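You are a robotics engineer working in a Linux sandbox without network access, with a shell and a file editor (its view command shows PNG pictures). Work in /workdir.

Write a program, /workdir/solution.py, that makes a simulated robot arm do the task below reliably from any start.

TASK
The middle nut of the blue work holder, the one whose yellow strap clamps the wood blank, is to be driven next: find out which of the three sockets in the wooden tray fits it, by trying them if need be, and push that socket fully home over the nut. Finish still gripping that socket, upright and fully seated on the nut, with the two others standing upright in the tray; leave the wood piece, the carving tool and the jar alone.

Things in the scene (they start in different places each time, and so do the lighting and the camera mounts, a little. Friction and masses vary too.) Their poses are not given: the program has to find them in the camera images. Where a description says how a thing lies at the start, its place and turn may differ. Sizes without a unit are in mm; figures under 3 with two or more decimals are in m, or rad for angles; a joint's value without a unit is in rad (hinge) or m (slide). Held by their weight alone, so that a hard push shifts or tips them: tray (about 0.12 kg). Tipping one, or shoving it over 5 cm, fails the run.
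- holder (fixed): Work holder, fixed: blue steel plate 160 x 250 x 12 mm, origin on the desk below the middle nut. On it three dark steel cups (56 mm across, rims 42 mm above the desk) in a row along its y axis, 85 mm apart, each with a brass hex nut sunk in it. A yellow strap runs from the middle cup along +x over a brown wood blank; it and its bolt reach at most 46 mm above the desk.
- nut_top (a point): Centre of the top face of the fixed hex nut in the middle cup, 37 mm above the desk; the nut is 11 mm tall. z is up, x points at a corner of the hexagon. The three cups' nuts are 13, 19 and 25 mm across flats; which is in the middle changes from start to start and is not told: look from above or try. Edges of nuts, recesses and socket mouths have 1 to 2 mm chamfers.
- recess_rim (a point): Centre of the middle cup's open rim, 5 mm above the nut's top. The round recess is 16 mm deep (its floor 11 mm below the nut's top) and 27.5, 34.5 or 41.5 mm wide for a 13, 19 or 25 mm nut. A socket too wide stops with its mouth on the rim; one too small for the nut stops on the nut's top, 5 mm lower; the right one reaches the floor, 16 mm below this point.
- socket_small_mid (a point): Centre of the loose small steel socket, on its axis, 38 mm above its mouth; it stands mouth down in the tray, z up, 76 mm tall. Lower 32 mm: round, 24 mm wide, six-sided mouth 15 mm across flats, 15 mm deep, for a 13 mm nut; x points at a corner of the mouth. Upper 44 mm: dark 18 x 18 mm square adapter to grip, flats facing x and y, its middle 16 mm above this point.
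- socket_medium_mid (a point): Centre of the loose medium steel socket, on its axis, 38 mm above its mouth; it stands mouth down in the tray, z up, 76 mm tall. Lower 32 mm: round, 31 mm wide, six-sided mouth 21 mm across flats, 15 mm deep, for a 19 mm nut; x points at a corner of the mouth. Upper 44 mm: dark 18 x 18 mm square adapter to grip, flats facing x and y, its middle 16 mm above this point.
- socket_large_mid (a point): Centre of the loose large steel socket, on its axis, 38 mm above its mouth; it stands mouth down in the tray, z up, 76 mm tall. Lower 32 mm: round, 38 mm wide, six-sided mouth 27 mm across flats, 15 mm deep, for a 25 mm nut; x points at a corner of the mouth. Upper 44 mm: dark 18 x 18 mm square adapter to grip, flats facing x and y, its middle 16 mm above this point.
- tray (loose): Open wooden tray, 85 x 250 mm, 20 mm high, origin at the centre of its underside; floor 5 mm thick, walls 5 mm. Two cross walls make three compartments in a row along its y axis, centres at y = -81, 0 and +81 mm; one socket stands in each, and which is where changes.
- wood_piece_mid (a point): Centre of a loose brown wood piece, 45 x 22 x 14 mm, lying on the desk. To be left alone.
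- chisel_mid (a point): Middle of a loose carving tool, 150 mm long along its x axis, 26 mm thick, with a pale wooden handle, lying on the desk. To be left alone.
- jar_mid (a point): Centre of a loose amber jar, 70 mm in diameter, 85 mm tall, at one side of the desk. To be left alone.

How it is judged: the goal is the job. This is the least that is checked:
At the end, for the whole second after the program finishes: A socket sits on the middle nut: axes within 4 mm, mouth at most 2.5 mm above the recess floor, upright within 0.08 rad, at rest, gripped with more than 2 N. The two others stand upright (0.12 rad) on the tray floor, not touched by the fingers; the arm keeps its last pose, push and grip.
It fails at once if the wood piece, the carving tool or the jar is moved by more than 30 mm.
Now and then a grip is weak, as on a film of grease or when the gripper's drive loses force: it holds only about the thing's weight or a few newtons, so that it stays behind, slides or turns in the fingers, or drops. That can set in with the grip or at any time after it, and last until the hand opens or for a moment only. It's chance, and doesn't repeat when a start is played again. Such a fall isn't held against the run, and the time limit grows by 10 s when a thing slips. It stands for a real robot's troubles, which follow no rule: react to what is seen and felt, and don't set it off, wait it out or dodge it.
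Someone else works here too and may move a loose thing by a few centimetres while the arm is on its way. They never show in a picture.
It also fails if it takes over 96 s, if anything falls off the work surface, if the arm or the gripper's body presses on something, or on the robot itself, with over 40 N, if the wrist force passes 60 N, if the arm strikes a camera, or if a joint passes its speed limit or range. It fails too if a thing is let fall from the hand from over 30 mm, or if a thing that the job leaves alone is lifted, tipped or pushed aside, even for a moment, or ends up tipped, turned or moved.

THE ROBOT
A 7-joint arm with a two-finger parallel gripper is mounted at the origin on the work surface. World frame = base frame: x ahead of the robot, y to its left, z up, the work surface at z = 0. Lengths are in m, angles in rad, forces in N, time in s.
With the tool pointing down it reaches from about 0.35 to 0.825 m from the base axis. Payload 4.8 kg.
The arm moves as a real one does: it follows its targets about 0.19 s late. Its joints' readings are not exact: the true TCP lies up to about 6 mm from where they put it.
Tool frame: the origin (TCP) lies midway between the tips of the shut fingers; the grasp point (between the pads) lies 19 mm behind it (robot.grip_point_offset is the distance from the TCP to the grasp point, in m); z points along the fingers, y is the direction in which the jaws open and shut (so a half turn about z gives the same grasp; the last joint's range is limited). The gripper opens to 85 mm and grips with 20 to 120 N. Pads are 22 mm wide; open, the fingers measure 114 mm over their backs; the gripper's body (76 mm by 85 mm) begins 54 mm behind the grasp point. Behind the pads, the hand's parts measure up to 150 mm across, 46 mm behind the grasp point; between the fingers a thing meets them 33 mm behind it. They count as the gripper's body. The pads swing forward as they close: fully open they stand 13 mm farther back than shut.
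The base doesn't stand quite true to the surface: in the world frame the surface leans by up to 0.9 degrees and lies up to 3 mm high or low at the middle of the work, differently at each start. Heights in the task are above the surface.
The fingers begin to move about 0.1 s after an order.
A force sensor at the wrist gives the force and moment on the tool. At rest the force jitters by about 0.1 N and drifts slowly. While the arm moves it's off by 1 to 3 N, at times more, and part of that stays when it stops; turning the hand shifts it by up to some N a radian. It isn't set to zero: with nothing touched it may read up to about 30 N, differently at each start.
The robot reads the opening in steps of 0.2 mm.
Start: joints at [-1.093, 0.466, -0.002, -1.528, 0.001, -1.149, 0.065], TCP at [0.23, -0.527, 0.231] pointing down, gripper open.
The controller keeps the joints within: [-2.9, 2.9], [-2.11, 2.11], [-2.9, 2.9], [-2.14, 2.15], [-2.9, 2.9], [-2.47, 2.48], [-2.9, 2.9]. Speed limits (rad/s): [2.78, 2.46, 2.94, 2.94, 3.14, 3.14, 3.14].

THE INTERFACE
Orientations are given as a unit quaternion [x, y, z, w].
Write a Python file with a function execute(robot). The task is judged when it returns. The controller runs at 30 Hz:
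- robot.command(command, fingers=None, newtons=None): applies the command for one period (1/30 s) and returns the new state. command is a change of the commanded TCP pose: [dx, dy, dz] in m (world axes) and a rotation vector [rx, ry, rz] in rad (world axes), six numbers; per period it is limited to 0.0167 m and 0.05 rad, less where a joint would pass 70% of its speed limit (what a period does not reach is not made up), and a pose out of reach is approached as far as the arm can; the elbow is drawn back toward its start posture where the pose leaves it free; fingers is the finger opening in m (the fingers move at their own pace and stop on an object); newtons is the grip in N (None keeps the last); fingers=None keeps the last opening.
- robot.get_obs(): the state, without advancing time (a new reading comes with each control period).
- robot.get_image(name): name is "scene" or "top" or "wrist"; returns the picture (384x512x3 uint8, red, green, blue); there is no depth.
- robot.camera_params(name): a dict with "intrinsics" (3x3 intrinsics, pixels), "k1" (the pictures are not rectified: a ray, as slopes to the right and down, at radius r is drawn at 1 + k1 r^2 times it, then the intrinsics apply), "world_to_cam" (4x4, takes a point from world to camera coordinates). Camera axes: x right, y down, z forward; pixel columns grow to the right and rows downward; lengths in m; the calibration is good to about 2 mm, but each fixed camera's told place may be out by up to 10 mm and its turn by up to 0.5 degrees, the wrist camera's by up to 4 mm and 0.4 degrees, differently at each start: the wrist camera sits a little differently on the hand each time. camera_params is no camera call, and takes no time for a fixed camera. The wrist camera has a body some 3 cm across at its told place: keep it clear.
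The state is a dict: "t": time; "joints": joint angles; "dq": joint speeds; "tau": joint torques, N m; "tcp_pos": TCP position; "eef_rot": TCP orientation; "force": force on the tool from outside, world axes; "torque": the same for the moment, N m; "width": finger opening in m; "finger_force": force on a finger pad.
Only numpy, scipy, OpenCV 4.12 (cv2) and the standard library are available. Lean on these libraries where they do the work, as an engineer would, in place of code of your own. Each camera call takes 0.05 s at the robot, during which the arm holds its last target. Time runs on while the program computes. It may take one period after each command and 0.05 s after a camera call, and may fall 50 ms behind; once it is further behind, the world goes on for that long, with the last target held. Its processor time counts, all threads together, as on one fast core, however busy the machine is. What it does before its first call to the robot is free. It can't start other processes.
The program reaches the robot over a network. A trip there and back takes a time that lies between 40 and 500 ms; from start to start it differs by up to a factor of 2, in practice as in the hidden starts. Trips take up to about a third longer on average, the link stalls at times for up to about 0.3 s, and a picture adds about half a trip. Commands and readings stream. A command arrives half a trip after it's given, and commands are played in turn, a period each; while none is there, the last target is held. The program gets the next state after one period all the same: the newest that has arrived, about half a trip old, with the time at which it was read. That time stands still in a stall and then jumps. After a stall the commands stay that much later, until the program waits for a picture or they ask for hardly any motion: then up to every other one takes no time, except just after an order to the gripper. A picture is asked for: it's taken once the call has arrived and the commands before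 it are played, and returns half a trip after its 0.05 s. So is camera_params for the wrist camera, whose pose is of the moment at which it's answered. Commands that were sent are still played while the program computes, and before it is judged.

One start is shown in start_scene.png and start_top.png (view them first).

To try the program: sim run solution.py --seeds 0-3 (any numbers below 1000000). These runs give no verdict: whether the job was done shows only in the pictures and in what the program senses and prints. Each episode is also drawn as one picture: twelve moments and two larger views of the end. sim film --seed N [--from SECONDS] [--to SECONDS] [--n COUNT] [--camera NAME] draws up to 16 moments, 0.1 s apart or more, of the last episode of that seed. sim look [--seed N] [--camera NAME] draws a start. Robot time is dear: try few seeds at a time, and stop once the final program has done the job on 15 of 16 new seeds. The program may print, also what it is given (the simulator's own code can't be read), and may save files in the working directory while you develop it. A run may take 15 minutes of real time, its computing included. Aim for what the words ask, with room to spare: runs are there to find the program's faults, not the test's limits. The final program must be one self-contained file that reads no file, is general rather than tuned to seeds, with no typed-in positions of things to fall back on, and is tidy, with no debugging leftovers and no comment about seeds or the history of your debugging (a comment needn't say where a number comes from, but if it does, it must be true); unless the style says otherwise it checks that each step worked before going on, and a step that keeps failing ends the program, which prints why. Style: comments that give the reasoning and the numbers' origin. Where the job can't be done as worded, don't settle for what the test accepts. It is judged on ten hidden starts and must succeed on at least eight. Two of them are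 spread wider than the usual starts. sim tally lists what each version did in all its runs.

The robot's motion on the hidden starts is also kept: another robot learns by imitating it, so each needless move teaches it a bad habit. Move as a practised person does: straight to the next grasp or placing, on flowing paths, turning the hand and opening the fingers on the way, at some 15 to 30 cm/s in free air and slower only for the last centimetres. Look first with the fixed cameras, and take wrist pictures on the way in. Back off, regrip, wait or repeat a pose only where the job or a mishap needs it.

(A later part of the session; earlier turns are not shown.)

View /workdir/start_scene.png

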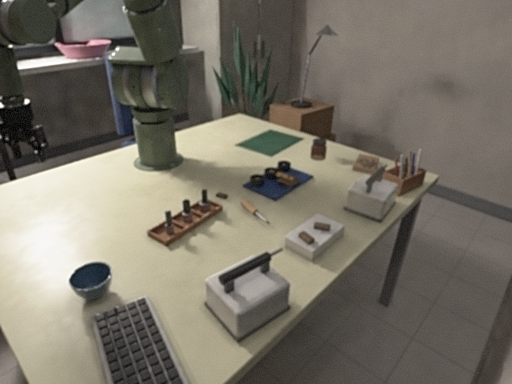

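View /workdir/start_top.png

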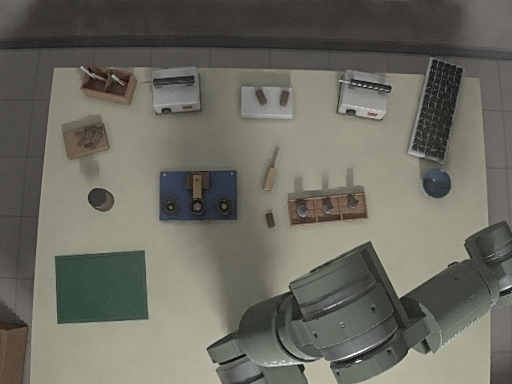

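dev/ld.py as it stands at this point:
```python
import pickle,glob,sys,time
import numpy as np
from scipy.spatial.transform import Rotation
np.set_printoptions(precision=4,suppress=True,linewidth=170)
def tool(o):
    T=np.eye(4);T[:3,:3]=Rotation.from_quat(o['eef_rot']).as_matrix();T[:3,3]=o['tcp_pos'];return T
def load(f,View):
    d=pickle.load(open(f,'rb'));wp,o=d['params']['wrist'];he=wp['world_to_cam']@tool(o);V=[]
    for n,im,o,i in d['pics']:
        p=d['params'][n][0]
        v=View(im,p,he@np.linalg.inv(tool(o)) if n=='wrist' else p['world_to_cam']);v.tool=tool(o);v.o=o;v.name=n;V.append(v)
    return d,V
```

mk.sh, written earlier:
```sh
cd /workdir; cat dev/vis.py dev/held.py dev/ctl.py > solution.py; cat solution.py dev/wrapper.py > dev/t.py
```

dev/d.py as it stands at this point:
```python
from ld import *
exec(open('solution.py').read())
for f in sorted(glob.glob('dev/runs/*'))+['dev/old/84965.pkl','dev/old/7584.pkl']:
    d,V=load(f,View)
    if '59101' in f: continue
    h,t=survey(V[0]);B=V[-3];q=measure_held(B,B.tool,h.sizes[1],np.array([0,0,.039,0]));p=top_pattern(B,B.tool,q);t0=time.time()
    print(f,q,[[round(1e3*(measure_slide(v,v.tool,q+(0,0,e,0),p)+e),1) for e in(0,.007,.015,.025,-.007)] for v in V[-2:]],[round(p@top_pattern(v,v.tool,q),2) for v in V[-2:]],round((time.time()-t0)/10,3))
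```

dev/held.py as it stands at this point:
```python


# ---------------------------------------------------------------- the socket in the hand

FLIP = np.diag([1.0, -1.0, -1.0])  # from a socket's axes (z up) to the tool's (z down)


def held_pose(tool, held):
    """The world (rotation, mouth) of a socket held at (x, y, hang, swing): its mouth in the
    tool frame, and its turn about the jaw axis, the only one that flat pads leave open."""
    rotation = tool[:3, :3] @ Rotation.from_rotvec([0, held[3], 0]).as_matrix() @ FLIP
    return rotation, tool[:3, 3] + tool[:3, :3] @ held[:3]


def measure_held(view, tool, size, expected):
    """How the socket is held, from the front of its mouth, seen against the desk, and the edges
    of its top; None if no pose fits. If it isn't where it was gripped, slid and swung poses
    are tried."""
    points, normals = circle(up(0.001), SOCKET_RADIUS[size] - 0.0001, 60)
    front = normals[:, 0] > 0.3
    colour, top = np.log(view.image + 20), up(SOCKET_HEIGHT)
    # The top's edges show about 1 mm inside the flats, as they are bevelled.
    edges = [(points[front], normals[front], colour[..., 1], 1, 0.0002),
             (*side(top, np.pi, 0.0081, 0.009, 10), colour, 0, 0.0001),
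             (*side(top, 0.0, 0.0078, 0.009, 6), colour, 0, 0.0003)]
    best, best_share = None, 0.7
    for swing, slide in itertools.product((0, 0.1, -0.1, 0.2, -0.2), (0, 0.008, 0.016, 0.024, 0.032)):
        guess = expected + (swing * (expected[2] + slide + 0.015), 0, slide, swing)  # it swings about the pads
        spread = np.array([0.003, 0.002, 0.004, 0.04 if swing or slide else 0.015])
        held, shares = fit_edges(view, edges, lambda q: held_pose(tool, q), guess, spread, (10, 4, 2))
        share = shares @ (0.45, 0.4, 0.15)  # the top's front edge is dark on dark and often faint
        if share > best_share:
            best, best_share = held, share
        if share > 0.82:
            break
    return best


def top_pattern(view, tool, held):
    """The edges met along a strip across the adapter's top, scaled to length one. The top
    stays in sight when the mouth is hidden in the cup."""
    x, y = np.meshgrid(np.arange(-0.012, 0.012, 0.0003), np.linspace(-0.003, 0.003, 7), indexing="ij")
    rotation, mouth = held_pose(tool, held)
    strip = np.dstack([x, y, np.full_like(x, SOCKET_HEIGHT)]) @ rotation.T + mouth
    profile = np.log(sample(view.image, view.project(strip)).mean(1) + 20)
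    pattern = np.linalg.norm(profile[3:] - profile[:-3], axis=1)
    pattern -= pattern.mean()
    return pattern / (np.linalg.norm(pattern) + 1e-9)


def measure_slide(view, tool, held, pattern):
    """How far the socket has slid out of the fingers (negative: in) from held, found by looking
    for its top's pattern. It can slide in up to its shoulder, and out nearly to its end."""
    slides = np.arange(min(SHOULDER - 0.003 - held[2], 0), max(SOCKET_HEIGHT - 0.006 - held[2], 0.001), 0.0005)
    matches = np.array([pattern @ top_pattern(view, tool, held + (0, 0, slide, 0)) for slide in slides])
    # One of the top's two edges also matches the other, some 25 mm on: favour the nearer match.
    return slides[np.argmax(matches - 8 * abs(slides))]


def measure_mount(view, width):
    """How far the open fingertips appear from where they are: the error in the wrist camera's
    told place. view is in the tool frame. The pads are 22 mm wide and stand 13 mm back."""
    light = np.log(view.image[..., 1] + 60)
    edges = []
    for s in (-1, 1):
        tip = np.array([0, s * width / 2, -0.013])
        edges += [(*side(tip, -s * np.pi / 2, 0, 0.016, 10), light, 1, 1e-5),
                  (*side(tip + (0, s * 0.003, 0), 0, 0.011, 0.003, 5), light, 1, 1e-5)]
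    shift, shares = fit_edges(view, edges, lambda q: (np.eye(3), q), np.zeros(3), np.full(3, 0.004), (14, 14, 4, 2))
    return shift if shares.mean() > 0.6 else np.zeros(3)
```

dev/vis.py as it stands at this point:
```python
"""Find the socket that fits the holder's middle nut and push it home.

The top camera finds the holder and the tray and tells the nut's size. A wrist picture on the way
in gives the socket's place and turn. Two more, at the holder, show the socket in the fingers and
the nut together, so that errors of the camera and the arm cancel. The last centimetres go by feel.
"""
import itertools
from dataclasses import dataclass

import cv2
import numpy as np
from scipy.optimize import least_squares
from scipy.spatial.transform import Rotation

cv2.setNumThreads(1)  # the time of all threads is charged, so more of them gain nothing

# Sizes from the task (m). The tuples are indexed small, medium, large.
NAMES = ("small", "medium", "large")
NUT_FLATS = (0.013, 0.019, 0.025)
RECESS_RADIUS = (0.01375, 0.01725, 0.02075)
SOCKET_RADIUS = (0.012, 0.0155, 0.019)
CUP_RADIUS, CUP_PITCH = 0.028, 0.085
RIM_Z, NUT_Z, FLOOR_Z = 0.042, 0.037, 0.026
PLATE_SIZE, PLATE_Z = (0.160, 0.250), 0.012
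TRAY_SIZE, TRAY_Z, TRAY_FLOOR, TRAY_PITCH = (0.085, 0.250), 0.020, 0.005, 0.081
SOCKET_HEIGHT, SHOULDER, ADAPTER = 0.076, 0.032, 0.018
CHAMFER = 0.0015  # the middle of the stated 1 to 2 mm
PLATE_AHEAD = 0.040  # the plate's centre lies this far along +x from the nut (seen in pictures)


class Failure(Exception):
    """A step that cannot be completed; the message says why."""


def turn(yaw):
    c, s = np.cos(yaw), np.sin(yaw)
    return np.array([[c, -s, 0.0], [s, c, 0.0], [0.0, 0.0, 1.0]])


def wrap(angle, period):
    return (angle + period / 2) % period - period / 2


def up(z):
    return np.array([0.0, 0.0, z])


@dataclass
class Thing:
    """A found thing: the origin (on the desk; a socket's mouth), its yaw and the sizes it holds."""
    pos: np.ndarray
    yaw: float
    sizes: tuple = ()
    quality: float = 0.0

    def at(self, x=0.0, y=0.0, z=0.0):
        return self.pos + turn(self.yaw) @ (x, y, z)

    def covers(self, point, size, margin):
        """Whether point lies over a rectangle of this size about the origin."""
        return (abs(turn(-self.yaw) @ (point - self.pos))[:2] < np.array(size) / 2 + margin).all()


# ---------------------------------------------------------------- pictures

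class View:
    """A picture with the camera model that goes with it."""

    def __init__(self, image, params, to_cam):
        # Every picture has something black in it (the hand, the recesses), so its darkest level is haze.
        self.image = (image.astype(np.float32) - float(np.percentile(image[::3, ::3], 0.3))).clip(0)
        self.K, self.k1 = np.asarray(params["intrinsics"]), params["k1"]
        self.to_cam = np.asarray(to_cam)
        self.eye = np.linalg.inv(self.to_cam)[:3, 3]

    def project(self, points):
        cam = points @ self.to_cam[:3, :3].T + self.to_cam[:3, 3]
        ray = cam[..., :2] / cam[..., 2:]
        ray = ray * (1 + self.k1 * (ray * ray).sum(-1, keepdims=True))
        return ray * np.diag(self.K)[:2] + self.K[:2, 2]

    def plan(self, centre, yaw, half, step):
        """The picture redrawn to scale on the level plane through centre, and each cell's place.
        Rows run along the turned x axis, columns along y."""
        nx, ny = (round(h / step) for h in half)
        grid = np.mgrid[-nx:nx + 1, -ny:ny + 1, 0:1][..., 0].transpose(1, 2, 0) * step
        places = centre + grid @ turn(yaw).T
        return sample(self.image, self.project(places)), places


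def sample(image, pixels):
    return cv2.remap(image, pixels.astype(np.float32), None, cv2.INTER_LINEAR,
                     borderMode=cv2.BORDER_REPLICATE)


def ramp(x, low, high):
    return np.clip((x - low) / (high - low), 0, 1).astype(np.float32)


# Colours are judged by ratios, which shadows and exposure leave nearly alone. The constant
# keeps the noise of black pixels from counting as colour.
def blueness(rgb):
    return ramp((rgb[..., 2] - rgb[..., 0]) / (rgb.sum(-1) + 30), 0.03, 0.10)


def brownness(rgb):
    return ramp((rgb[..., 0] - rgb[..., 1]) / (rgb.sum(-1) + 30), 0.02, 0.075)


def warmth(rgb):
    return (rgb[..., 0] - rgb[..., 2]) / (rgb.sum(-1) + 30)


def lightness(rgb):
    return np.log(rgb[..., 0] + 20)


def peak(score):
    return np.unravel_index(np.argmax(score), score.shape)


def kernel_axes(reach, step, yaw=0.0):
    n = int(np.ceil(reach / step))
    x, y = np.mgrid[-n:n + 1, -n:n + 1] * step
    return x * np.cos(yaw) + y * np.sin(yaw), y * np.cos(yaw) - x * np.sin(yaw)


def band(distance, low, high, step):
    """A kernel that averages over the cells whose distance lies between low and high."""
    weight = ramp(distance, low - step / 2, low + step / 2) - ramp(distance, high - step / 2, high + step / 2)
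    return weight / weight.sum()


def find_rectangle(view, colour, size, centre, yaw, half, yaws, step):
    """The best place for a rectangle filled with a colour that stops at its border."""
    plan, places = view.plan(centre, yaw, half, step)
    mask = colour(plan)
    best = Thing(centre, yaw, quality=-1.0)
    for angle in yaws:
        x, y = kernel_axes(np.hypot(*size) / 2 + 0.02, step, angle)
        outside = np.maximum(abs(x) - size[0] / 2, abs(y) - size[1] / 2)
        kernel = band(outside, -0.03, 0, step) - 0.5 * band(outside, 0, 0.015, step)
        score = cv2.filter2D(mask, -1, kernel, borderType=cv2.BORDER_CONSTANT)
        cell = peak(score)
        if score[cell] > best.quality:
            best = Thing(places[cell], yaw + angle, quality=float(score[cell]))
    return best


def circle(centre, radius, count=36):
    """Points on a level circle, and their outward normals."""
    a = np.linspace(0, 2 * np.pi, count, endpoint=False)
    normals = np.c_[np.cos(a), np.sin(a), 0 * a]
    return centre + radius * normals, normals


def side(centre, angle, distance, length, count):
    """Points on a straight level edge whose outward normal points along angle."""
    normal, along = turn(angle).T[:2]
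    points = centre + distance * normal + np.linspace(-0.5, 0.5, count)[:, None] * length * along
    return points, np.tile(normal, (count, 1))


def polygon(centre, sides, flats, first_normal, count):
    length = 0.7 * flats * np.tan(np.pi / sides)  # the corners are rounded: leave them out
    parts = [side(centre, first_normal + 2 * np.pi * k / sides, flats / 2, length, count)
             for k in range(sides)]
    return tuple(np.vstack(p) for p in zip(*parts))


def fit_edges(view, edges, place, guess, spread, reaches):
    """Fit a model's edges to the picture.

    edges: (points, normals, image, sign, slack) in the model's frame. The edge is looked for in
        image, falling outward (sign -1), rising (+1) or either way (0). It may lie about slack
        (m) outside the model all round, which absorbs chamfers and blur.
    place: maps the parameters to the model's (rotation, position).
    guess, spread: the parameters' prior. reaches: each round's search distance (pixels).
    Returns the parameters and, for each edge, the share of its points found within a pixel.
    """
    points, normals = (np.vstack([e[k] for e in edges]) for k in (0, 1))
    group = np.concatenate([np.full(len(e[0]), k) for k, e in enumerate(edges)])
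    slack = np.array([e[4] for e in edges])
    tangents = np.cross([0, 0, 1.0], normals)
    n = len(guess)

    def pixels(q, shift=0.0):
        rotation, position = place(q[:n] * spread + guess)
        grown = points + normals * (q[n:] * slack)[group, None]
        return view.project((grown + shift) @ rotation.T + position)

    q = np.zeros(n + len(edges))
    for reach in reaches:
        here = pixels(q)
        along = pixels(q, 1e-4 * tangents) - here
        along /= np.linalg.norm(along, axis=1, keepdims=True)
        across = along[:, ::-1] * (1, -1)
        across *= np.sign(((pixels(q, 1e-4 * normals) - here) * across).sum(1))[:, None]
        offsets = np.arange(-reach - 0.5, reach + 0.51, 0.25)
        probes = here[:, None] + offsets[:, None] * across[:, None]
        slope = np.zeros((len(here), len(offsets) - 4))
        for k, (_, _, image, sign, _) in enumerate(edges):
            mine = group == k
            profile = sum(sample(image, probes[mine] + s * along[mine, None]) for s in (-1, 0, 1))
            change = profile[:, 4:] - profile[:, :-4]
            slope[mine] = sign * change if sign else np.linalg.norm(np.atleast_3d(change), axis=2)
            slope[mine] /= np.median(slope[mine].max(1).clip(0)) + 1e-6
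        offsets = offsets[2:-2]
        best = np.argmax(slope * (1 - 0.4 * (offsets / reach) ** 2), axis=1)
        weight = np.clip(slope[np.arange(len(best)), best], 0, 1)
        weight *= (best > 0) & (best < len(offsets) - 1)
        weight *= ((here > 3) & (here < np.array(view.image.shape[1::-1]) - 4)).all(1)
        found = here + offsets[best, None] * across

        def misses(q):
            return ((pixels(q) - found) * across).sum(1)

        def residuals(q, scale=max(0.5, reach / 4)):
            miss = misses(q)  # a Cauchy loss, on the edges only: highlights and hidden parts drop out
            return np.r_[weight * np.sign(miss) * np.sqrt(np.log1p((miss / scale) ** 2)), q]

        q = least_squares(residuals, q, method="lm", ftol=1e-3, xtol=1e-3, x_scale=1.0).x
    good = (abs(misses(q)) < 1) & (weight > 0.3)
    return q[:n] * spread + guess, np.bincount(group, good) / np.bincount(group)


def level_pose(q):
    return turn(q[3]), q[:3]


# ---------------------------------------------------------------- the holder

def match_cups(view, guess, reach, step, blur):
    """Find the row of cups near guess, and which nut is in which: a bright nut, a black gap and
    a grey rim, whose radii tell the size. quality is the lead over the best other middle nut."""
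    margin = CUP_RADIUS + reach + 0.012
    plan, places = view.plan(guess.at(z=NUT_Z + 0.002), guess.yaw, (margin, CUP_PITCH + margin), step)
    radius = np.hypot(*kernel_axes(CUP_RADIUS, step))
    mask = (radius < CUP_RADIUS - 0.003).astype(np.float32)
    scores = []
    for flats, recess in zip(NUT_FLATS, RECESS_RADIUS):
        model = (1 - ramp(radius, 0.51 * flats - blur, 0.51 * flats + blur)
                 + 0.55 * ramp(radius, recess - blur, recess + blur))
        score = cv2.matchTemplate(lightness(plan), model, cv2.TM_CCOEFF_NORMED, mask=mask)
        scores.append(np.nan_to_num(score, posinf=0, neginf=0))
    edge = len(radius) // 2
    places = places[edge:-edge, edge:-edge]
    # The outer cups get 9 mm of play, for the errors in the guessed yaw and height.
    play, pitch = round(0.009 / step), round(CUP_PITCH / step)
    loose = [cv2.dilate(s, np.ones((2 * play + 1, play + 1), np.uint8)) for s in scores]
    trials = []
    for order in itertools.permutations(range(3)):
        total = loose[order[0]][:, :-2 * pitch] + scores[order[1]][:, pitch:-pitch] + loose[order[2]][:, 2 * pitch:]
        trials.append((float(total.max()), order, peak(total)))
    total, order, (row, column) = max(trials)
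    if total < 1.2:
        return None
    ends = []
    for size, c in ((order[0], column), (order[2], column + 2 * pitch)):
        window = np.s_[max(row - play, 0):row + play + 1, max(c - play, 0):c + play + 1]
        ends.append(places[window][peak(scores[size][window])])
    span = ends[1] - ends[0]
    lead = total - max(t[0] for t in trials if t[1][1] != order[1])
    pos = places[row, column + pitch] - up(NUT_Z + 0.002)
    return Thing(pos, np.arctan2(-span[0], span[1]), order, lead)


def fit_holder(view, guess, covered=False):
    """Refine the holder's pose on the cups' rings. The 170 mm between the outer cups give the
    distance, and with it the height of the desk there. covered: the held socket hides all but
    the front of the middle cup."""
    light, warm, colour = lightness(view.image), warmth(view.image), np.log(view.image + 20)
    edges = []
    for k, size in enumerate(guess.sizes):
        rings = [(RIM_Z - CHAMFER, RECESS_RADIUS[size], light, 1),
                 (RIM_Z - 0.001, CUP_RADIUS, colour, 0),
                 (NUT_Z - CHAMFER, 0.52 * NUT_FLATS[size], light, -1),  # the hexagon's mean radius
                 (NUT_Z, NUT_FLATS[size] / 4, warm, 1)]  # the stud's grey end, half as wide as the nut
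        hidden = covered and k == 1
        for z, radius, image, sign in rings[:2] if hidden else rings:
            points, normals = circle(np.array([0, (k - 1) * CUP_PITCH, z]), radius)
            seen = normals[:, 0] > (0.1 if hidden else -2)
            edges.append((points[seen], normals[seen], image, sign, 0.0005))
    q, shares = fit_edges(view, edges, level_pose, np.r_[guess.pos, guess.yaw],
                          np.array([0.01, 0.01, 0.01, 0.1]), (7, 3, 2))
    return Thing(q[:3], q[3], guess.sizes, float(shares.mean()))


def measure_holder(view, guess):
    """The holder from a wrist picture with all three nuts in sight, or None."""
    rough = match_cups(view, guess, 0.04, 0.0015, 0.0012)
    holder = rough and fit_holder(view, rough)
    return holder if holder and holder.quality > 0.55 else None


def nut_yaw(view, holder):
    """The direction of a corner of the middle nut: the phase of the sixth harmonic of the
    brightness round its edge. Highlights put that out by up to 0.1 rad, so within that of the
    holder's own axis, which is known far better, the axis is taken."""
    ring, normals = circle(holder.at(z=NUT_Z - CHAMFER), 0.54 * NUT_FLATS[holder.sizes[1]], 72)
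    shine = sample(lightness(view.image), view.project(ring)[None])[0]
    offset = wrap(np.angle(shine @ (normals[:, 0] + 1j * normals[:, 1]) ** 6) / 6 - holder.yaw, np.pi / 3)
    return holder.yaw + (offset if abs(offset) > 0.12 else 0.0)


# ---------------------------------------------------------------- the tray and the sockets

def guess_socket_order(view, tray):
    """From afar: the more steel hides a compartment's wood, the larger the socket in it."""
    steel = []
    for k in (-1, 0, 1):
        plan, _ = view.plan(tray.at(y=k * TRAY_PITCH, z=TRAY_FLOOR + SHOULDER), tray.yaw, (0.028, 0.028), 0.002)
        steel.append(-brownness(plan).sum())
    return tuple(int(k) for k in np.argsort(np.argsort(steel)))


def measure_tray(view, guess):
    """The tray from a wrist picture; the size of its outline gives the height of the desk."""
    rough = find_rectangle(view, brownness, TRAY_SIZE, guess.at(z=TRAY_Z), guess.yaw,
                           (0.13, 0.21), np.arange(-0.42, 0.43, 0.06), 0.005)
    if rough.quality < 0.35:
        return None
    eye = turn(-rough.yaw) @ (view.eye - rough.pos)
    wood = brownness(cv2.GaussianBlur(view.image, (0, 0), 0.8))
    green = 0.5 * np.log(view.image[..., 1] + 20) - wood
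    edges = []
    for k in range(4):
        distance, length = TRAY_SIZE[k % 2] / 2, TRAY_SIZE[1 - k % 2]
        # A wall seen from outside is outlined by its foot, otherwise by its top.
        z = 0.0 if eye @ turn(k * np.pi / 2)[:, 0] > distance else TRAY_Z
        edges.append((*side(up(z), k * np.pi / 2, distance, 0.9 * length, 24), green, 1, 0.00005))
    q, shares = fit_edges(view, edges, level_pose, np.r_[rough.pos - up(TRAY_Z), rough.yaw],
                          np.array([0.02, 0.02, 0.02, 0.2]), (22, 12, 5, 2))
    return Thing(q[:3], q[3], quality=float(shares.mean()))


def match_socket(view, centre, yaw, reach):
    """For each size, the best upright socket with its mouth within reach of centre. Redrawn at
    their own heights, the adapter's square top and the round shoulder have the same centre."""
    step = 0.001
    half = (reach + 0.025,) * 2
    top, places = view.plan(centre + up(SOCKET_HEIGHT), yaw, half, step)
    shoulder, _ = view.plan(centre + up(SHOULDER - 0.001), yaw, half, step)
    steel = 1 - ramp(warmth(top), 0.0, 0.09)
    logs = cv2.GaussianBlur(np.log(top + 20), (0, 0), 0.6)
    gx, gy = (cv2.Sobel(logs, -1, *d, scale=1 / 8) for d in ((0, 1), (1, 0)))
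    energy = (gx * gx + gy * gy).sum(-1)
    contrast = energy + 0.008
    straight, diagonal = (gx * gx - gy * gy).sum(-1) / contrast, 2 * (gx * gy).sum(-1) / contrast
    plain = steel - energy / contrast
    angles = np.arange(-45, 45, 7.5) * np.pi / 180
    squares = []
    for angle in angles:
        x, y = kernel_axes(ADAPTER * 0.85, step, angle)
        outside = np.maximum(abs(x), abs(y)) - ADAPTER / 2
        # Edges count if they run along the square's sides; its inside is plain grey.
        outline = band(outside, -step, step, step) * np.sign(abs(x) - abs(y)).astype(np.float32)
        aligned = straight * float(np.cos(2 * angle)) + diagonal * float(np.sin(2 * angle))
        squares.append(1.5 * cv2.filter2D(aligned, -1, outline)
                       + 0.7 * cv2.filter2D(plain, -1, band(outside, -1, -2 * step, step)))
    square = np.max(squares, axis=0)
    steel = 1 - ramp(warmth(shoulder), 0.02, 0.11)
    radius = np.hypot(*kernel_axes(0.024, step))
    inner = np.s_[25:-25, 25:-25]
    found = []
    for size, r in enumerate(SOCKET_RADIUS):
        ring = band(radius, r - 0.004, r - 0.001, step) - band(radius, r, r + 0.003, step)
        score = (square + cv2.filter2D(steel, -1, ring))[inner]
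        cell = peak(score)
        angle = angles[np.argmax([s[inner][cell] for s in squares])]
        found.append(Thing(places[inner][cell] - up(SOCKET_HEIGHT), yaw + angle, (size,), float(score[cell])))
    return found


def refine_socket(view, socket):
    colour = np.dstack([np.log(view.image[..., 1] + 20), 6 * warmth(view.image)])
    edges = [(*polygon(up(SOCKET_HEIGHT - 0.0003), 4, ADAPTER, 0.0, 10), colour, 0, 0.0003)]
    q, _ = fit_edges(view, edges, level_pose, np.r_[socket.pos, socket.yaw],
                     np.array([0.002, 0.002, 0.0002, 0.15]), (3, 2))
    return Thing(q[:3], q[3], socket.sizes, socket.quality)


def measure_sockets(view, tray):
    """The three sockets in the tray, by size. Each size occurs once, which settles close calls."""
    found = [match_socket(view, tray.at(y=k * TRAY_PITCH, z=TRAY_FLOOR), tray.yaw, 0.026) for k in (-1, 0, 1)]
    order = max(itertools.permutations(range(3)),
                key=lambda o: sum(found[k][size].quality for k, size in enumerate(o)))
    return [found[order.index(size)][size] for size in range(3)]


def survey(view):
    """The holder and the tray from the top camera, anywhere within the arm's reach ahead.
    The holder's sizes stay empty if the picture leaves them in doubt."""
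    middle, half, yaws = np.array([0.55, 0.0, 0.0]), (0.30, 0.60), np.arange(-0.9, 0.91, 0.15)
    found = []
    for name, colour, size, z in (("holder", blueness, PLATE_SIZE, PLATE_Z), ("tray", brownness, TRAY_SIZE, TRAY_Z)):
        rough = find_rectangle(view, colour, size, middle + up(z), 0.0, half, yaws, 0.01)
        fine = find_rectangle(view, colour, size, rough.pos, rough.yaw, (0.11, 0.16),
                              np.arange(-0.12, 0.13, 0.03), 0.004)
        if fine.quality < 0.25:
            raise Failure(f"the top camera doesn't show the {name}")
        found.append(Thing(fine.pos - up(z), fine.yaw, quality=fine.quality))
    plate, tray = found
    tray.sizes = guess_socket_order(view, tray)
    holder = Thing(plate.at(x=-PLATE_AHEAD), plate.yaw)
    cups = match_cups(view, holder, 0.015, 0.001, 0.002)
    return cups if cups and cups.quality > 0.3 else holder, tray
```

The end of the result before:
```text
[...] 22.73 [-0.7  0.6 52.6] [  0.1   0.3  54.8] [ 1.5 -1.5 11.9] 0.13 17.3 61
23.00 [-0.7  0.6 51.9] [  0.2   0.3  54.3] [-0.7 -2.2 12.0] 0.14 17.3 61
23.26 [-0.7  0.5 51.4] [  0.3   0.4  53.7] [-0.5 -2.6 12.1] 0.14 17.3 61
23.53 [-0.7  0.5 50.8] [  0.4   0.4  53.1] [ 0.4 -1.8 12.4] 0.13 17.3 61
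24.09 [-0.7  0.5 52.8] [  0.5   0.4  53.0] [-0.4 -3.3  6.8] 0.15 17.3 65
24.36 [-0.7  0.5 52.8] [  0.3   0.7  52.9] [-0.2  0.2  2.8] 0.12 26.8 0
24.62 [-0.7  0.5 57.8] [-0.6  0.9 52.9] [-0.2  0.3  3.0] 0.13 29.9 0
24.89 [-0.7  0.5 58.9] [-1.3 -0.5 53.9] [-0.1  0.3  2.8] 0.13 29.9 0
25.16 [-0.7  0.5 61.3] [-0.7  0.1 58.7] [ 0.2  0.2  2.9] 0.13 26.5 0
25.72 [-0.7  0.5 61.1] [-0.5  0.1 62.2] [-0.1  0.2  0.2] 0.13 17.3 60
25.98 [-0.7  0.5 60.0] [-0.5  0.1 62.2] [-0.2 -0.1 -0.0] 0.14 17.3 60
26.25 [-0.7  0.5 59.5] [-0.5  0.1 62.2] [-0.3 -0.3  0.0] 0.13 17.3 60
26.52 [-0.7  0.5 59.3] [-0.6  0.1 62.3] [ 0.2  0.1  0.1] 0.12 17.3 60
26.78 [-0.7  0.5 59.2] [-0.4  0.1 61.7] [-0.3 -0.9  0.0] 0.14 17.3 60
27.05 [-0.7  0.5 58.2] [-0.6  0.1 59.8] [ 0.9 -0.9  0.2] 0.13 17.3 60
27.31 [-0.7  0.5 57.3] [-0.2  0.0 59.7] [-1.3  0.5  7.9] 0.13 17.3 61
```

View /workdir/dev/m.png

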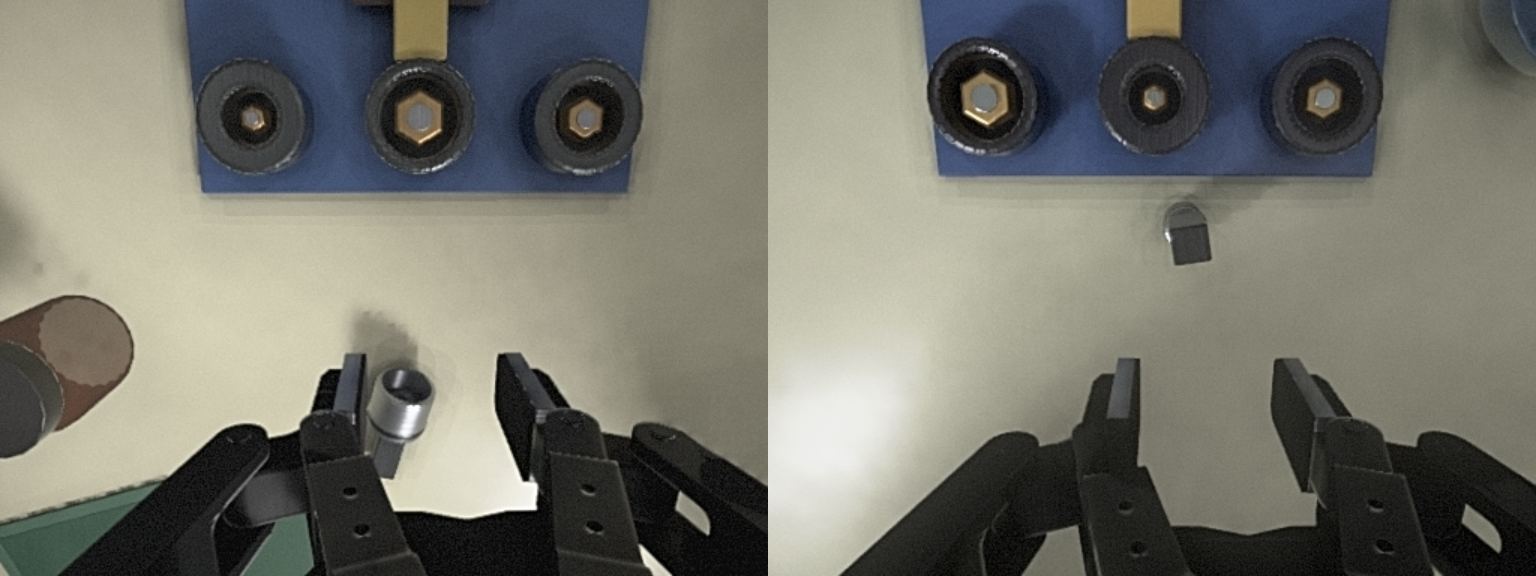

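```bash
cd /workdir; cat > dev/d.py <<'E'
from ld import *
exec(open('solution.py').read())
def grain(view,c,yaw):
    plan,_=view.plan(c,yaw,(.0065,.0065),.0004)
    g=np.log(plan.mean(-1)+20)
    out=[]
    for ax in(0,1):
        p=g.mean(ax);p=p-cv2.GaussianBlur(p[None],(0,0),3)[0];out.append(p.std())
    return np.log(out[0]/out[1]),plan
C=[]
for f in sorted(glob.glob('dev/runs/*')+glob.glob('dev/old/*')):
    d,V=load(f,View);h,t=survey(V[0]);k=1 if '1799' in f else 2
    T=measure_tray(V[k],t);S=[refine_socket(V[k],s) for s in measure_sockets(V[k],T)];row=[];txt=[]
    for s in S:
        rel=wrap(s.yaw-T.yaw,np.pi/2);g,pl=grain(V[k],s.at(z=.076),T.yaw+rel);txt.append('%5.2f/%5.2f: %5.2f'%(rel,T.yaw+rel,g));row.append(pl)
    B=V[-3] if k==2 else V[2];q=measure_held(B,B.tool,h.sizes[1],np.array([0,0,.039,0]))
    if q is not None:
        r,m=held_pose(B.tool,q);g,pl=grain(B,m+up(.076),np.arctan2(r[1,0],r[0,0]))
    print(f[4:].ljust(20),' | '.join(txt),'  held',h.sizes[1],'%.2f'%g if q is not None else '')
    C.append(np.vstack([cv2.resize(np.clip((p-p.mean())*8+128,0,255).astype('u1'),None,fx=3,fy=3) for p in row+[pl]]))
cv2.imwrite('dev/m.png',np.hstack(C)[...,::-1])
E
python3 dev/d.py
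```

View /workdir/dev/m.png

```text
old/34739.pkl         0.51/ 0.24:  0.86 |  0.55/ 0.28: -0.32 | -0.02/-0.29: -1.80   held 1 -0.33
old/44050.pkl        -0.39/-0.49:  1.95 | -0.75/-0.85:  0.61 |  0.54/ 0.44:  0.96   held 1 0.73
old/7584.pkl         -0.43/-0.50:  0.66 | -0.05/-0.13:  1.42 | -0.22/-0.30:  0.32   held 1 0.67
old/80785.pkl         0.28/ 0.02: -1.30 |  0.44/ 0.18:  0.87 |  0.74/ 0.48: -0.29   held 0 -1.22
old/80909.pkl         0.00/ 0.20:  0.95 |  0.04/ 0.24:  0.37 | -0.47/-0.27:  1.20   held 0 0.42
old/84965.pkl         0.44/ 0.36:  0.55 |  0.46/ 0.39:  0.74 | -0.62/-0.70:  0.16   held 2 -2.00
runs/17756.pkl       -0.67/-0.45: -0.20 |  0.21/ 0.43:  0.92 |  0.12/ 0.34:  1.28   held 2 -3.51
runs/21067.pkl        0.67/ 0.44: -1.60 |  0.34/ 0.11: -0.35 | -0.75/-0.98: -2.06   held 1 0.68
runs/25018.pkl       -0.24/-0.03:  0.98 |  0.05/ 0.26:  0.76 |  0.48/ 0.69:  2.88   held 0 0.10
runs/39822.pkl       -0.59/-0.45: -0.22 | -0.69/-0.56:  1.42 |  0.27/ 0.40:  0.51   held 2 -0.55
runs/40984.pkl        0.12/-0.10:  0.77 | -0.52/-0.74: -0.05 |  0.55/ 0.33:  0.91   held 2 -0.95
runs/59101.pkl       -0.17/-0.26: -1.81 |  0.34/ 0.25:  0.79 | -0.15/-0.24: -0.82   held 1 1.95
runs/6895.pkl        -0.04/-0.34: -2.05 | -0.50/-0.80:  0.40 | -0.11/-0.41:  1.63   held 0 -1.45
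runs/7584.pkl        -0.42/-0.50:  0.09 | -0.04/-0.12:  1.53 | -0.22/-0.29:  0.36   held 1 -0.08
```

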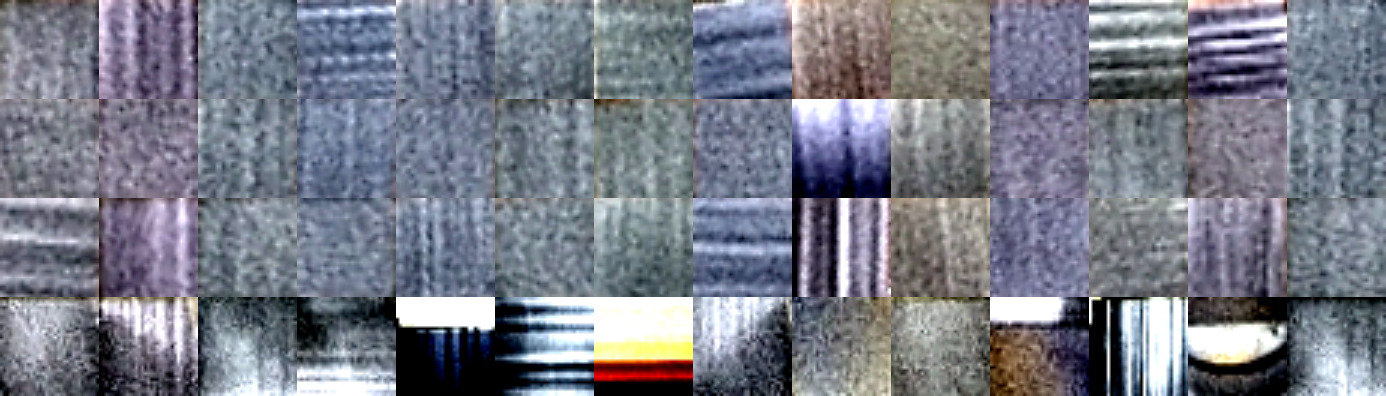

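```bash
cd /workdir; cat > dev/grain.py <<'E'
def grain(view, top, yaw):
    """Evidence that the brush marks on an adapter's top run along yaw (positive) or across it,
    in units of the picture's noise. Averaging along the marks keeps them, and only them."""
    def streaks(angle):
        plan, _ = view.plan(top, yaw + angle, (0.0065, 0.0065) if angle % (np.pi / 2) < 0.3 or 1 else 0, 0.0003)
        profile = np.log(plan.mean(-1) + 20).mean(0)
        return np.var(profile - gaussian_filter1d(profile, 3, mode="nearest"))
E
cat > dev/d.py <<'E'
from ld import *
exec(open('solution.py').read())
from scipy.signal import savgol_filter
def grain(view, top, yaw):
    def streaks(angle, half):
        plan, _ = view.plan(top, yaw + angle, (half, half), 0.0003)
        profile = plan.mean((0, 2))
        return half * np.var(profile - savgol_filter(profile, 17, 2))
    along, across = (max(streaks(a + e, 0.0063) for e in (-0.06, -0.03, 0, 0.03, 0.06)) for a in (0, np.pi / 2))
    return np.log(along/across)
C=[]
for f in sorted(glob.glob('dev/runs/*')+glob.glob('dev/old/*')):
    d,V=load(f,View);h,t=survey(V[0]);k=1 if '1799' in f else 2
    T=measure_tray(V[k],t);S=[refine_socket(V[k],s) for s in measure_sockets(V[k],T)];txt=[]
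    for s in S:
        rel=wrap(s.yaw-T.yaw,np.pi/2);txt.append('%5.2f'%grain(V[k],s.at(z=.076),T.yaw+rel))
    gs=[];row=[]
    for B in V[k+1:]:
        if abs(B.o['width']-.0173)>.001 or not len(gs) and B.o['tcp_pos'][2]<.1: continue
        if not gs: q=measure_held(B,B.tool,h.sizes[1],np.array([0,0,.039,0]))
        r,m=held_pose(B.tool,q);y=np.arctan2(r[1,0],r[0,0]);gs.append(grain(B,m+r@up(.076),y))
        if len(gs)==1: p=B.plan(m+r@up(.076),y,(.009,.009),.00015)[0];C.append(np.clip((p-np.median(p))*6+128,0,255).astype('u1'))
    print(f[4:].ljust(20),' | '.join(txt),'  held',h.sizes[1],np.round(gs,2))
cv2.imwrite('dev/m.png',np.hstack(C)[...,::-1])
E
rm dev/grain.py; python3 dev/d.py
```

View /workdir/dev/m.png

```text
old/34739.pkl         1.96 | -0.62 | -2.71   held 1 [-3.39 -2.22 -2.41]
old/44050.pkl         3.68 |  1.03 |  2.96   held 1 [3.34 3.31 3.61 3.57]
old/7584.pkl          1.76 |  2.09 |  0.68   held 1 [1.4  2.37 2.57 2.09]
old/80785.pkl        -2.57 |  1.61 | -0.25   held 0 [-3.65 -3.39 -4.74 -4.29]
old/80909.pkl         2.35 |  0.95 |  2.61   held 0 [-1.13 -1.49 -1.42]
old/84965.pkl         0.75 |  1.53 | -0.03   held 2 [-4.81 -4.81 -4.87  0.97]
runs/17756.pkl       -0.85 |  1.86 |  2.12   held 2 [6.26]
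runs/21067.pkl       -2.89 | -0.42 | -3.94   held 1 [1.75 1.78 2.76]
runs/25018.pkl        2.06 |  2.42 |  5.65   held 0 [0.47 0.83 1.11 0.24]
runs/39822.pkl       -0.09 |  2.68 |  1.98   held 2 [ 0.69  0.38  0.08  0.36  1.08 -0.08  0.67 -0.18]
runs/40984.pkl        1.77 | -0.51 |  1.84   held 2 [-5.62 -5.48 -6.01 -2.85 -5.84 -5.81]
runs/59101.pkl       -4.07 |  1.75 | -2.03   held 1 [7.01 7.46 6.27 6.77]
runs/6895.pkl        -5.48 |  0.54 |  3.00   held 0 [-0.05 -0.42 -4.47 -4.32]
runs/7584.pkl         0.49 |  2.84 |  0.60   held 1 [2.18 2.57 2.31]
```

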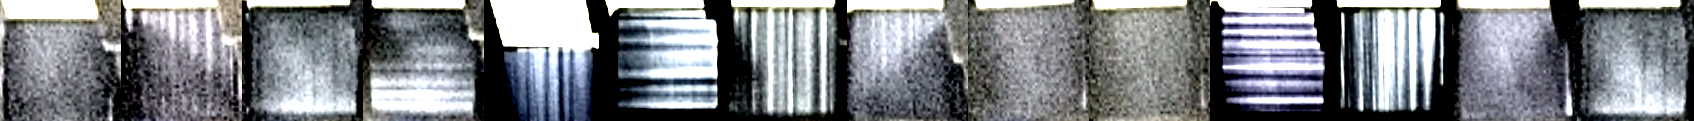

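```bash
cd /workdir; cat >> dev/ld.py <<'E'
def load2(f,View,measure_mount):
    d=pickle.load(open(f,'rb'));wp,o=d['params']['wrist'];he=wp['world_to_cam']@tool(o);V=[]
    he[:3,3]+=he[:3,:3]@measure_mount(View(d['pics'][1][1],wp,he),o['width'])
    for n,im,o,i in d['pics']:
        p=d['params'][n][0]
        v=View(im,p,he@np.linalg.inv(tool(o)) if n=='wrist' else p['world_to_cam']);v.tool=tool(o);v.o=o;v.name=n;V.append(v)
    return d,V
E
cat > dev/e.py <<'E'
from ld import *
exec(open('solution.py').read())
np.set_printoptions(precision=1)
for f in sorted(glob.glob('dev/runs/*')+glob.glob('dev/old/*')):
    if '1799' in f: continue
    d,V=load2(f,View,measure_mount);h,t=survey(V[0]);size=h.sizes[1]
    B=[v for v in V[2:] if abs(v.o['width']-.0173)<.001 and v.o['tcp_pos'][2]>.1][0]
    out=[];t0=time.time()
    for e in ((0,0,0,0),(.003,0,.002,0),(-.003,0,0,0),(0,0,-.005,0),(0,0,-.009,0),(0,0,-.014,0),(0,0,-.022,0),(.006,0,0,.1),(-.008,0,-.005,-.15)):
        q=measure_held(B,B.tool,size,np.array([0.0015,0,.039,0])+e);out.append('None' if q is None else '%4.1f,%4.1f,%3.0f'%(q[0]*1e3,q[2]*1e3,q[3]*1e2))
    print(f[4:].ljust(15),' | '.join(out),'%.2f'%((time.time()-t0)/9))
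E
python3 dev/e.py
```

```text
old/34739.pkl    1.9,41.6, -1 |  1.9,41.5, -1 |  3.0,37.9,  1 |  4.4,33.3,  1 |  2.0,41.2, -1 | -0.4,27.0,  2 |  1.8,41.7, -1 | -0.8,53.1,  7 | -3.6,34.5,-15 0.04
old/44050.pkl   -1.3,40.8, -2 | -1.1,40.2, -3 | -1.9,42.6, -1 | -1.2,40.5, -2 | -0.7,38.4, -4 | -2.6,44.9,  1 | -1.0,18.9, -3 | -0.7,38.6, -4 | -2.0,41.2,-10 0.06
old/7584.pkl    -0.8,40.5, -1 | -0.7,40.4, -1 | -0.8,40.6, -1 | -0.5,39.7, -1 |  1.1,35.1, -1 | -0.3,39.0, -2 | -0.3,39.0, -2 | -0.5,39.7, -1 | -6.5,55.7,-17 0.05
old/80785.pkl    2.6,39.0, -0 |  2.6,39.0, -0 |  2.5,39.3, -0 |  2.8,38.4, -1 |  2.8,38.6, -0 |  3.8,35.8,  3 |  3.8,35.8,  3 | -0.9,51.6,  9 | -6.0,38.2,-13 0.03
old/80909.pkl    6.0,37.6,  3 |  3.1,46.4, -1 | -1.6,38.1, -0 | -1.1,36.6, -2 |  5.3,40.3,  5 | -1.0,36.2, -2 |  6.0,16.7,  1 |  4.7,43.4, 10 | -5.6,48.0,-12 0.03
old/84965.pkl   -0.2,45.8,  0 | -0.2,45.8,  0 | -0.7,47.3,  1 |  3.8,32.4,  1 | -0.3,46.0,  0 |  3.7,32.8,  1 |  3.7,32.8,  1 | -1.1,50.4,  4 | -9.9,49.1,-10 0.03
runs/17756.pkl   1.4,38.2, -1 |  1.4,38.2, -1 |  1.3,38.4, -1 |  1.6,37.7, -1 |  1.5,37.6, -2 |  1.7,36.9, -2 |  1.7,36.9, -2 | -1.0,48.2,  7 | -6.1,37.1,-12 0.03
runs/21067.pkl  -0.3,38.9,  0 | -6.2,54.8,-17 | -0.5,39.3,  1 |  0.7,35.5, -2 | -0.1,38.3,  0 |  0.9,34.7, -3 |  0.9,34.7, -3 |  4.8,37.9,  7 | -8.2,36.1,-13 0.09
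runs/25018.pkl   0.4,41.1,  1 |  1.0,39.3, -1 |  0.3,41.3,  1 |  0.6,40.5,  0 |  0.6,40.8,  1 |  1.2,38.8, -1 | -0.1,20.0, -2 | -1.8,48.8,  7 | -6.6,35.1,-16 0.03
runs/39822.pkl   2.2,36.6, -1 |  2.2,36.9, -1 |  1.6,38.9,  0 |  2.3,36.6, -1 |  2.3,36.3, -2 |  1.9,38.1, -0 |  2.4,13.9, -3 |  0.0,46.2,  7 |  0.7,39.6,-12 0.03
runs/40984.pkl   0.6,36.9, -1 | -1.8,44.8, -1 |  0.5,37.2, -1 |  0.8,36.5, -2 |  0.7,36.2, -2 |  0.9,35.5, -3 | -0.7,18.6, -1 |  9.0,63.6, 12 | -6.1,56.2,-16 0.05
runs/59101.pkl   2.2,44.3, -0 |  2.3,44.0, -1 |  1.8,45.3,  0 |  6.2,31.0,  3 |  2.0,44.8, -0 |  2.2,44.1, -1 |  2.2,44.1, -1 |  1.9,45.2,  0 | -1.8,31.5,-14 0.03
runs/6895.pkl    1.5,38.8, -0 |  1.8,37.9, -1 |  1.3,39.2,  0 |  1.6,38.6, -0 |  1.5,38.9, -0 |  2.4,35.7, -2 |  1.7,16.2, -2 | -0.5,45.8,  5 | -5.7,34.4,-15 0.02
runs/7584.pkl    0.6,38.8, -1 |  0.6,38.7, -1 |  0.6,38.9, -1 |  0.8,38.2, -1 |  0.8,38.1, -1 |  1.0,37.5, -2 |  1.0,37.5, -2 | -2.0,49.1,  7 | -7.9,38.6,-13 0.03
```

```bash
cd /workdir; python3 - <<'E'
s=open('dev/held.py').read()
a=s.index("def measure_held");b=s.index("def top_pattern")
s=s[:a]+'''def search_held(view, tool, size, expected):
    """The held pose, slid and swung in any way, that best explains four edges on the socket's
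    centre line: the front of the mouth, the adapter's foot, and the two edges of its top."""
    colour = cv2.GaussianBlur(np.log(view.image + 20), (0, 0), 0.8, sigmaY=0.8)
    slope = cv2.blur(cv2.Sobel(colour, -1, 0, 1, scale=1 / 8), (9, 1))
    strength = np.tanh(np.linalg.norm(slope, axis=2) / 0.25)
    shift, hang, swing = np.meshgrid(np.arange(-0.004, 0.0041, 0.0004), np.arange(SHOULDER, 0.070, 0.0007),
                                     np.arange(-0.24, 0.241, 0.015), indexing="ij")
    x = expected[0] + shift + (swing - expected[3]) * (hang + 0.015)  # it swings about the pads' middle
    # Each edge scores up to 1; the prior only decides between poses that fit about equally well.
    score = -0.03 * (shift / 0.002) ** 2 - 0.1 * np.tanh(abs(swing) / 0.05) - 0.1 * np.tanh(abs(hang - expected[2]) / 0.005)
    for ahead, height in ((SOCKET_RADIUS[size], 0.001), (ADAPTER / 2, SHOULDER),
                          (TOP_FLAT, SOCKET_HEIGHT), (-TOP_FLAT, SOCKET_HEIGHT)):
        points = np.stack([x + ahead * np.cos(swing) - height * np.sin(swing), np.full_like(x, expected[1]),
                           hang - ahead * np.sin(swing) - height * np.cos(swing)], axis=-1)
        pixels = view.project(points.reshape(len(x), -1, 3) @ tool[:3, :3].T + tool[:3, 3])
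        score = score + sample(strength, pixels).reshape(x.shape)
    best = peak(score)
    return np.array([x[best], expected[1], hang[best], swing[best]])


def measure_held(view, tool, size, expected):
    """How the socket is held, with its mouth seen against the desk; None if the mouth isn't found."""
    rough = search_held(view, tool, size, expected)
    if abs(rough[2] - expected[2]) < 0.004 and abs(rough[3]) < 0.04:
        prior = np.r_[rough[:2], expected[2], 0.0]  # it hasn't moved, so the depth it was gripped at counts too
        spread = np.array([0.003, 0.002, 0.0012, 0.012])
    else:
        prior, spread = rough, np.array([0.003, 0.002, 0.003, 0.02])
    points, normals = circle(up(0.001), SOCKET_RADIUS[size] - 0.0001, 60)
    front = normals[:, 0] > 0.3
    colour, top = np.log(view.image + 20), up(SOCKET_HEIGHT)
    edges = [(points[front], normals[front], colour[..., 1], 1, 0.0002),
             (*side(top, np.pi, TOP_FLAT, 0.009, 10), colour, 0, 0.00015),
             (*side(top, 0.0, TOP_FLAT, 0.009, 6), colour, 0, 0.0003)]
    held, shares = fit_edges(view, edges, lambda q: held_pose(tool, q), prior, spread, (3, 2), start=rough)
    return held if shares[0] > 0.6 else None


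'''+s[b:]
s=s.replace('''(z down)
''','''(z down)
TOP_FLAT = ADAPTER / 2 - 0.001  # pictures show a 1 mm bevel round the adapter's top
''',1).replace(", sigmaY=0.8","")
open('dev/held.py','w').write(s)
s=open('dev/vis.py').read()
s=s.replace("guess, spread, reaches):","guess, spread, reaches, start=None):")
s=s.replace("    guess, spread: the parameters' prior. reaches: each round's search distance (pixels).\n","    guess, spread: the parameters' prior; the search begins there unless start is given.\n    reaches: each round's search distance (pixels).\n")
s=s.replace("    q = np.zeros(n + len(edges))\n","    q = np.r_[np.zeros(n) if start is None else (start - guess) / spread, np.zeros(len(edges))]\n")
open('dev/vis.py','w').write(s)
E
sh dev/mk.sh; python3 dev/e.py
```

```text
old/34739.pkl    5.2,34.2, 18 |  1.9,41.5, -0 |  5.2,34.0, 18 |  5.2,34.2, 18 |  5.2,34.2, 18 |  5.2,34.2, 18 |  5.2,34.2, 18 |  2.3,40.3, -1 |  5.3,33.9, 18 0.05
old/44050.pkl   -1.0,40.1, -2 | None | -1.1,40.1, -2 | -1.3,40.2, -3 | -1.3,40.2, -3 | -1.3,40.2, -3 | -1.3,40.2, -3 | -1.0,40.0, -2 | -1.0,39.3, -3 0.05
old/7584.pkl    -0.5,39.7, -1 | -0.8,40.8, -0 | -0.5,39.7, -1 | -0.7,40.1, -1 | -0.7,40.1, -1 | -0.7,40.1, -1 | -0.7,40.1, -1 | -0.5,39.7, -1 | -0.9,40.8, -0 0.03
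old/80785.pkl    2.6,39.1, -0 |  2.2,40.3,  1 |  2.6,39.1, -0 |  2.5,39.3,  0 |  2.5,39.3,  0 |  2.5,39.3,  0 |  2.5,39.3,  0 |  2.6,39.0,  0 |  2.6,39.2,  0 0.03
old/80909.pkl    2.5,48.4, -0 |  2.9,46.9, -1 |  2.6,48.0, -0 |  2.5,48.4, -0 |  2.5,48.4, -0 |  2.5,48.4, -0 |  2.5,48.4, -0 |  2.6,48.0, -0 |  3.0,46.7, -1 0.04
old/84965.pkl   -0.8,48.0,  2 |  0.4,43.6, -1 | -0.6,46.9,  1 | -0.8,48.0,  2 | -0.8,48.0,  2 | -0.8,48.0,  2 | -0.8,48.0,  2 | -0.6,47.0,  1 | -0.5,46.7,  1 0.04
runs/17756.pkl   1.2,38.9, -1 |  0.9,39.8, -0 |  1.2,38.8, -1 |  1.5,37.7, -1 |  1.5,37.7, -1 |  1.5,37.7, -1 |  1.5,37.7, -1 |  1.2,38.8, -1 |  1.4,37.8, -1 0.03
runs/21067.pkl  -0.0,37.7, -1 |  0.7,35.0, -2 | -0.0,37.7, -1 |  0.9,35.2, -2 |  0.6,35.7, -2 |  0.6,35.7, -2 |  0.6,35.7, -2 | -0.0,37.7, -1 |  0.9,35.1, -2 0.04
runs/25018.pkl   1.0,39.4, -0 |  0.4,41.1,  1 |  1.1,39.2, -0 |  0.3,41.5,  1 |  0.3,41.5,  1 |  0.3,41.5,  1 |  0.3,41.5,  1 |  1.0,39.4, -0 |  0.3,41.5,  1 0.03
runs/39822.pkl   1.8,38.1, -0 |  2.4,36.0, -2 |  5.6,30.8, 18 |  2.7,35.3, -2 |  2.4,36.2, -2 |  2.4,36.2, -2 |  2.4,36.2, -2 |  1.8,38.1, -0 |  5.5,31.1, 19 0.03
runs/40984.pkl   0.2,38.2, -1 |  0.7,36.5, -2 |  0.2,38.2, -1 |  1.1,35.6, -2 |  0.6,36.5, -2 |  0.6,36.5, -2 |  0.6,36.5, -2 |  0.2,38.3, -1 |  1.1,35.6, -2 0.04
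runs/59101.pkl   1.9,45.0,  0 |  1.9,45.1,  0 |  1.9,45.2,  0 |  1.9,45.0,  0 |  1.9,45.0,  0 |  1.9,45.0,  0 |  1.9,45.0,  0 |  1.9,45.1,  0 |  1.8,45.4,  0 0.03
runs/6895.pkl    1.1,39.0, -0 |  1.0,40.1,  1 |  5.3,30.5, 17 |  2.7,35.4, -2 |  0.4,42.3,  3 |  0.4,42.3,  3 |  0.4,42.3,  3 |  1.4,39.0,  0 |  1.2,39.6,  0 0.03
runs/7584.pkl    0.5,39.1, -1 |  0.2,40.1, -0 |  0.5,39.0, -1 |  0.7,38.3, -1 |  0.7,38.3, -1 |  0.7,38.3, -1 |  0.7,38.3, -1 |  0.5,39.1, -1 |  0.6,38.4, -1 0.04
```

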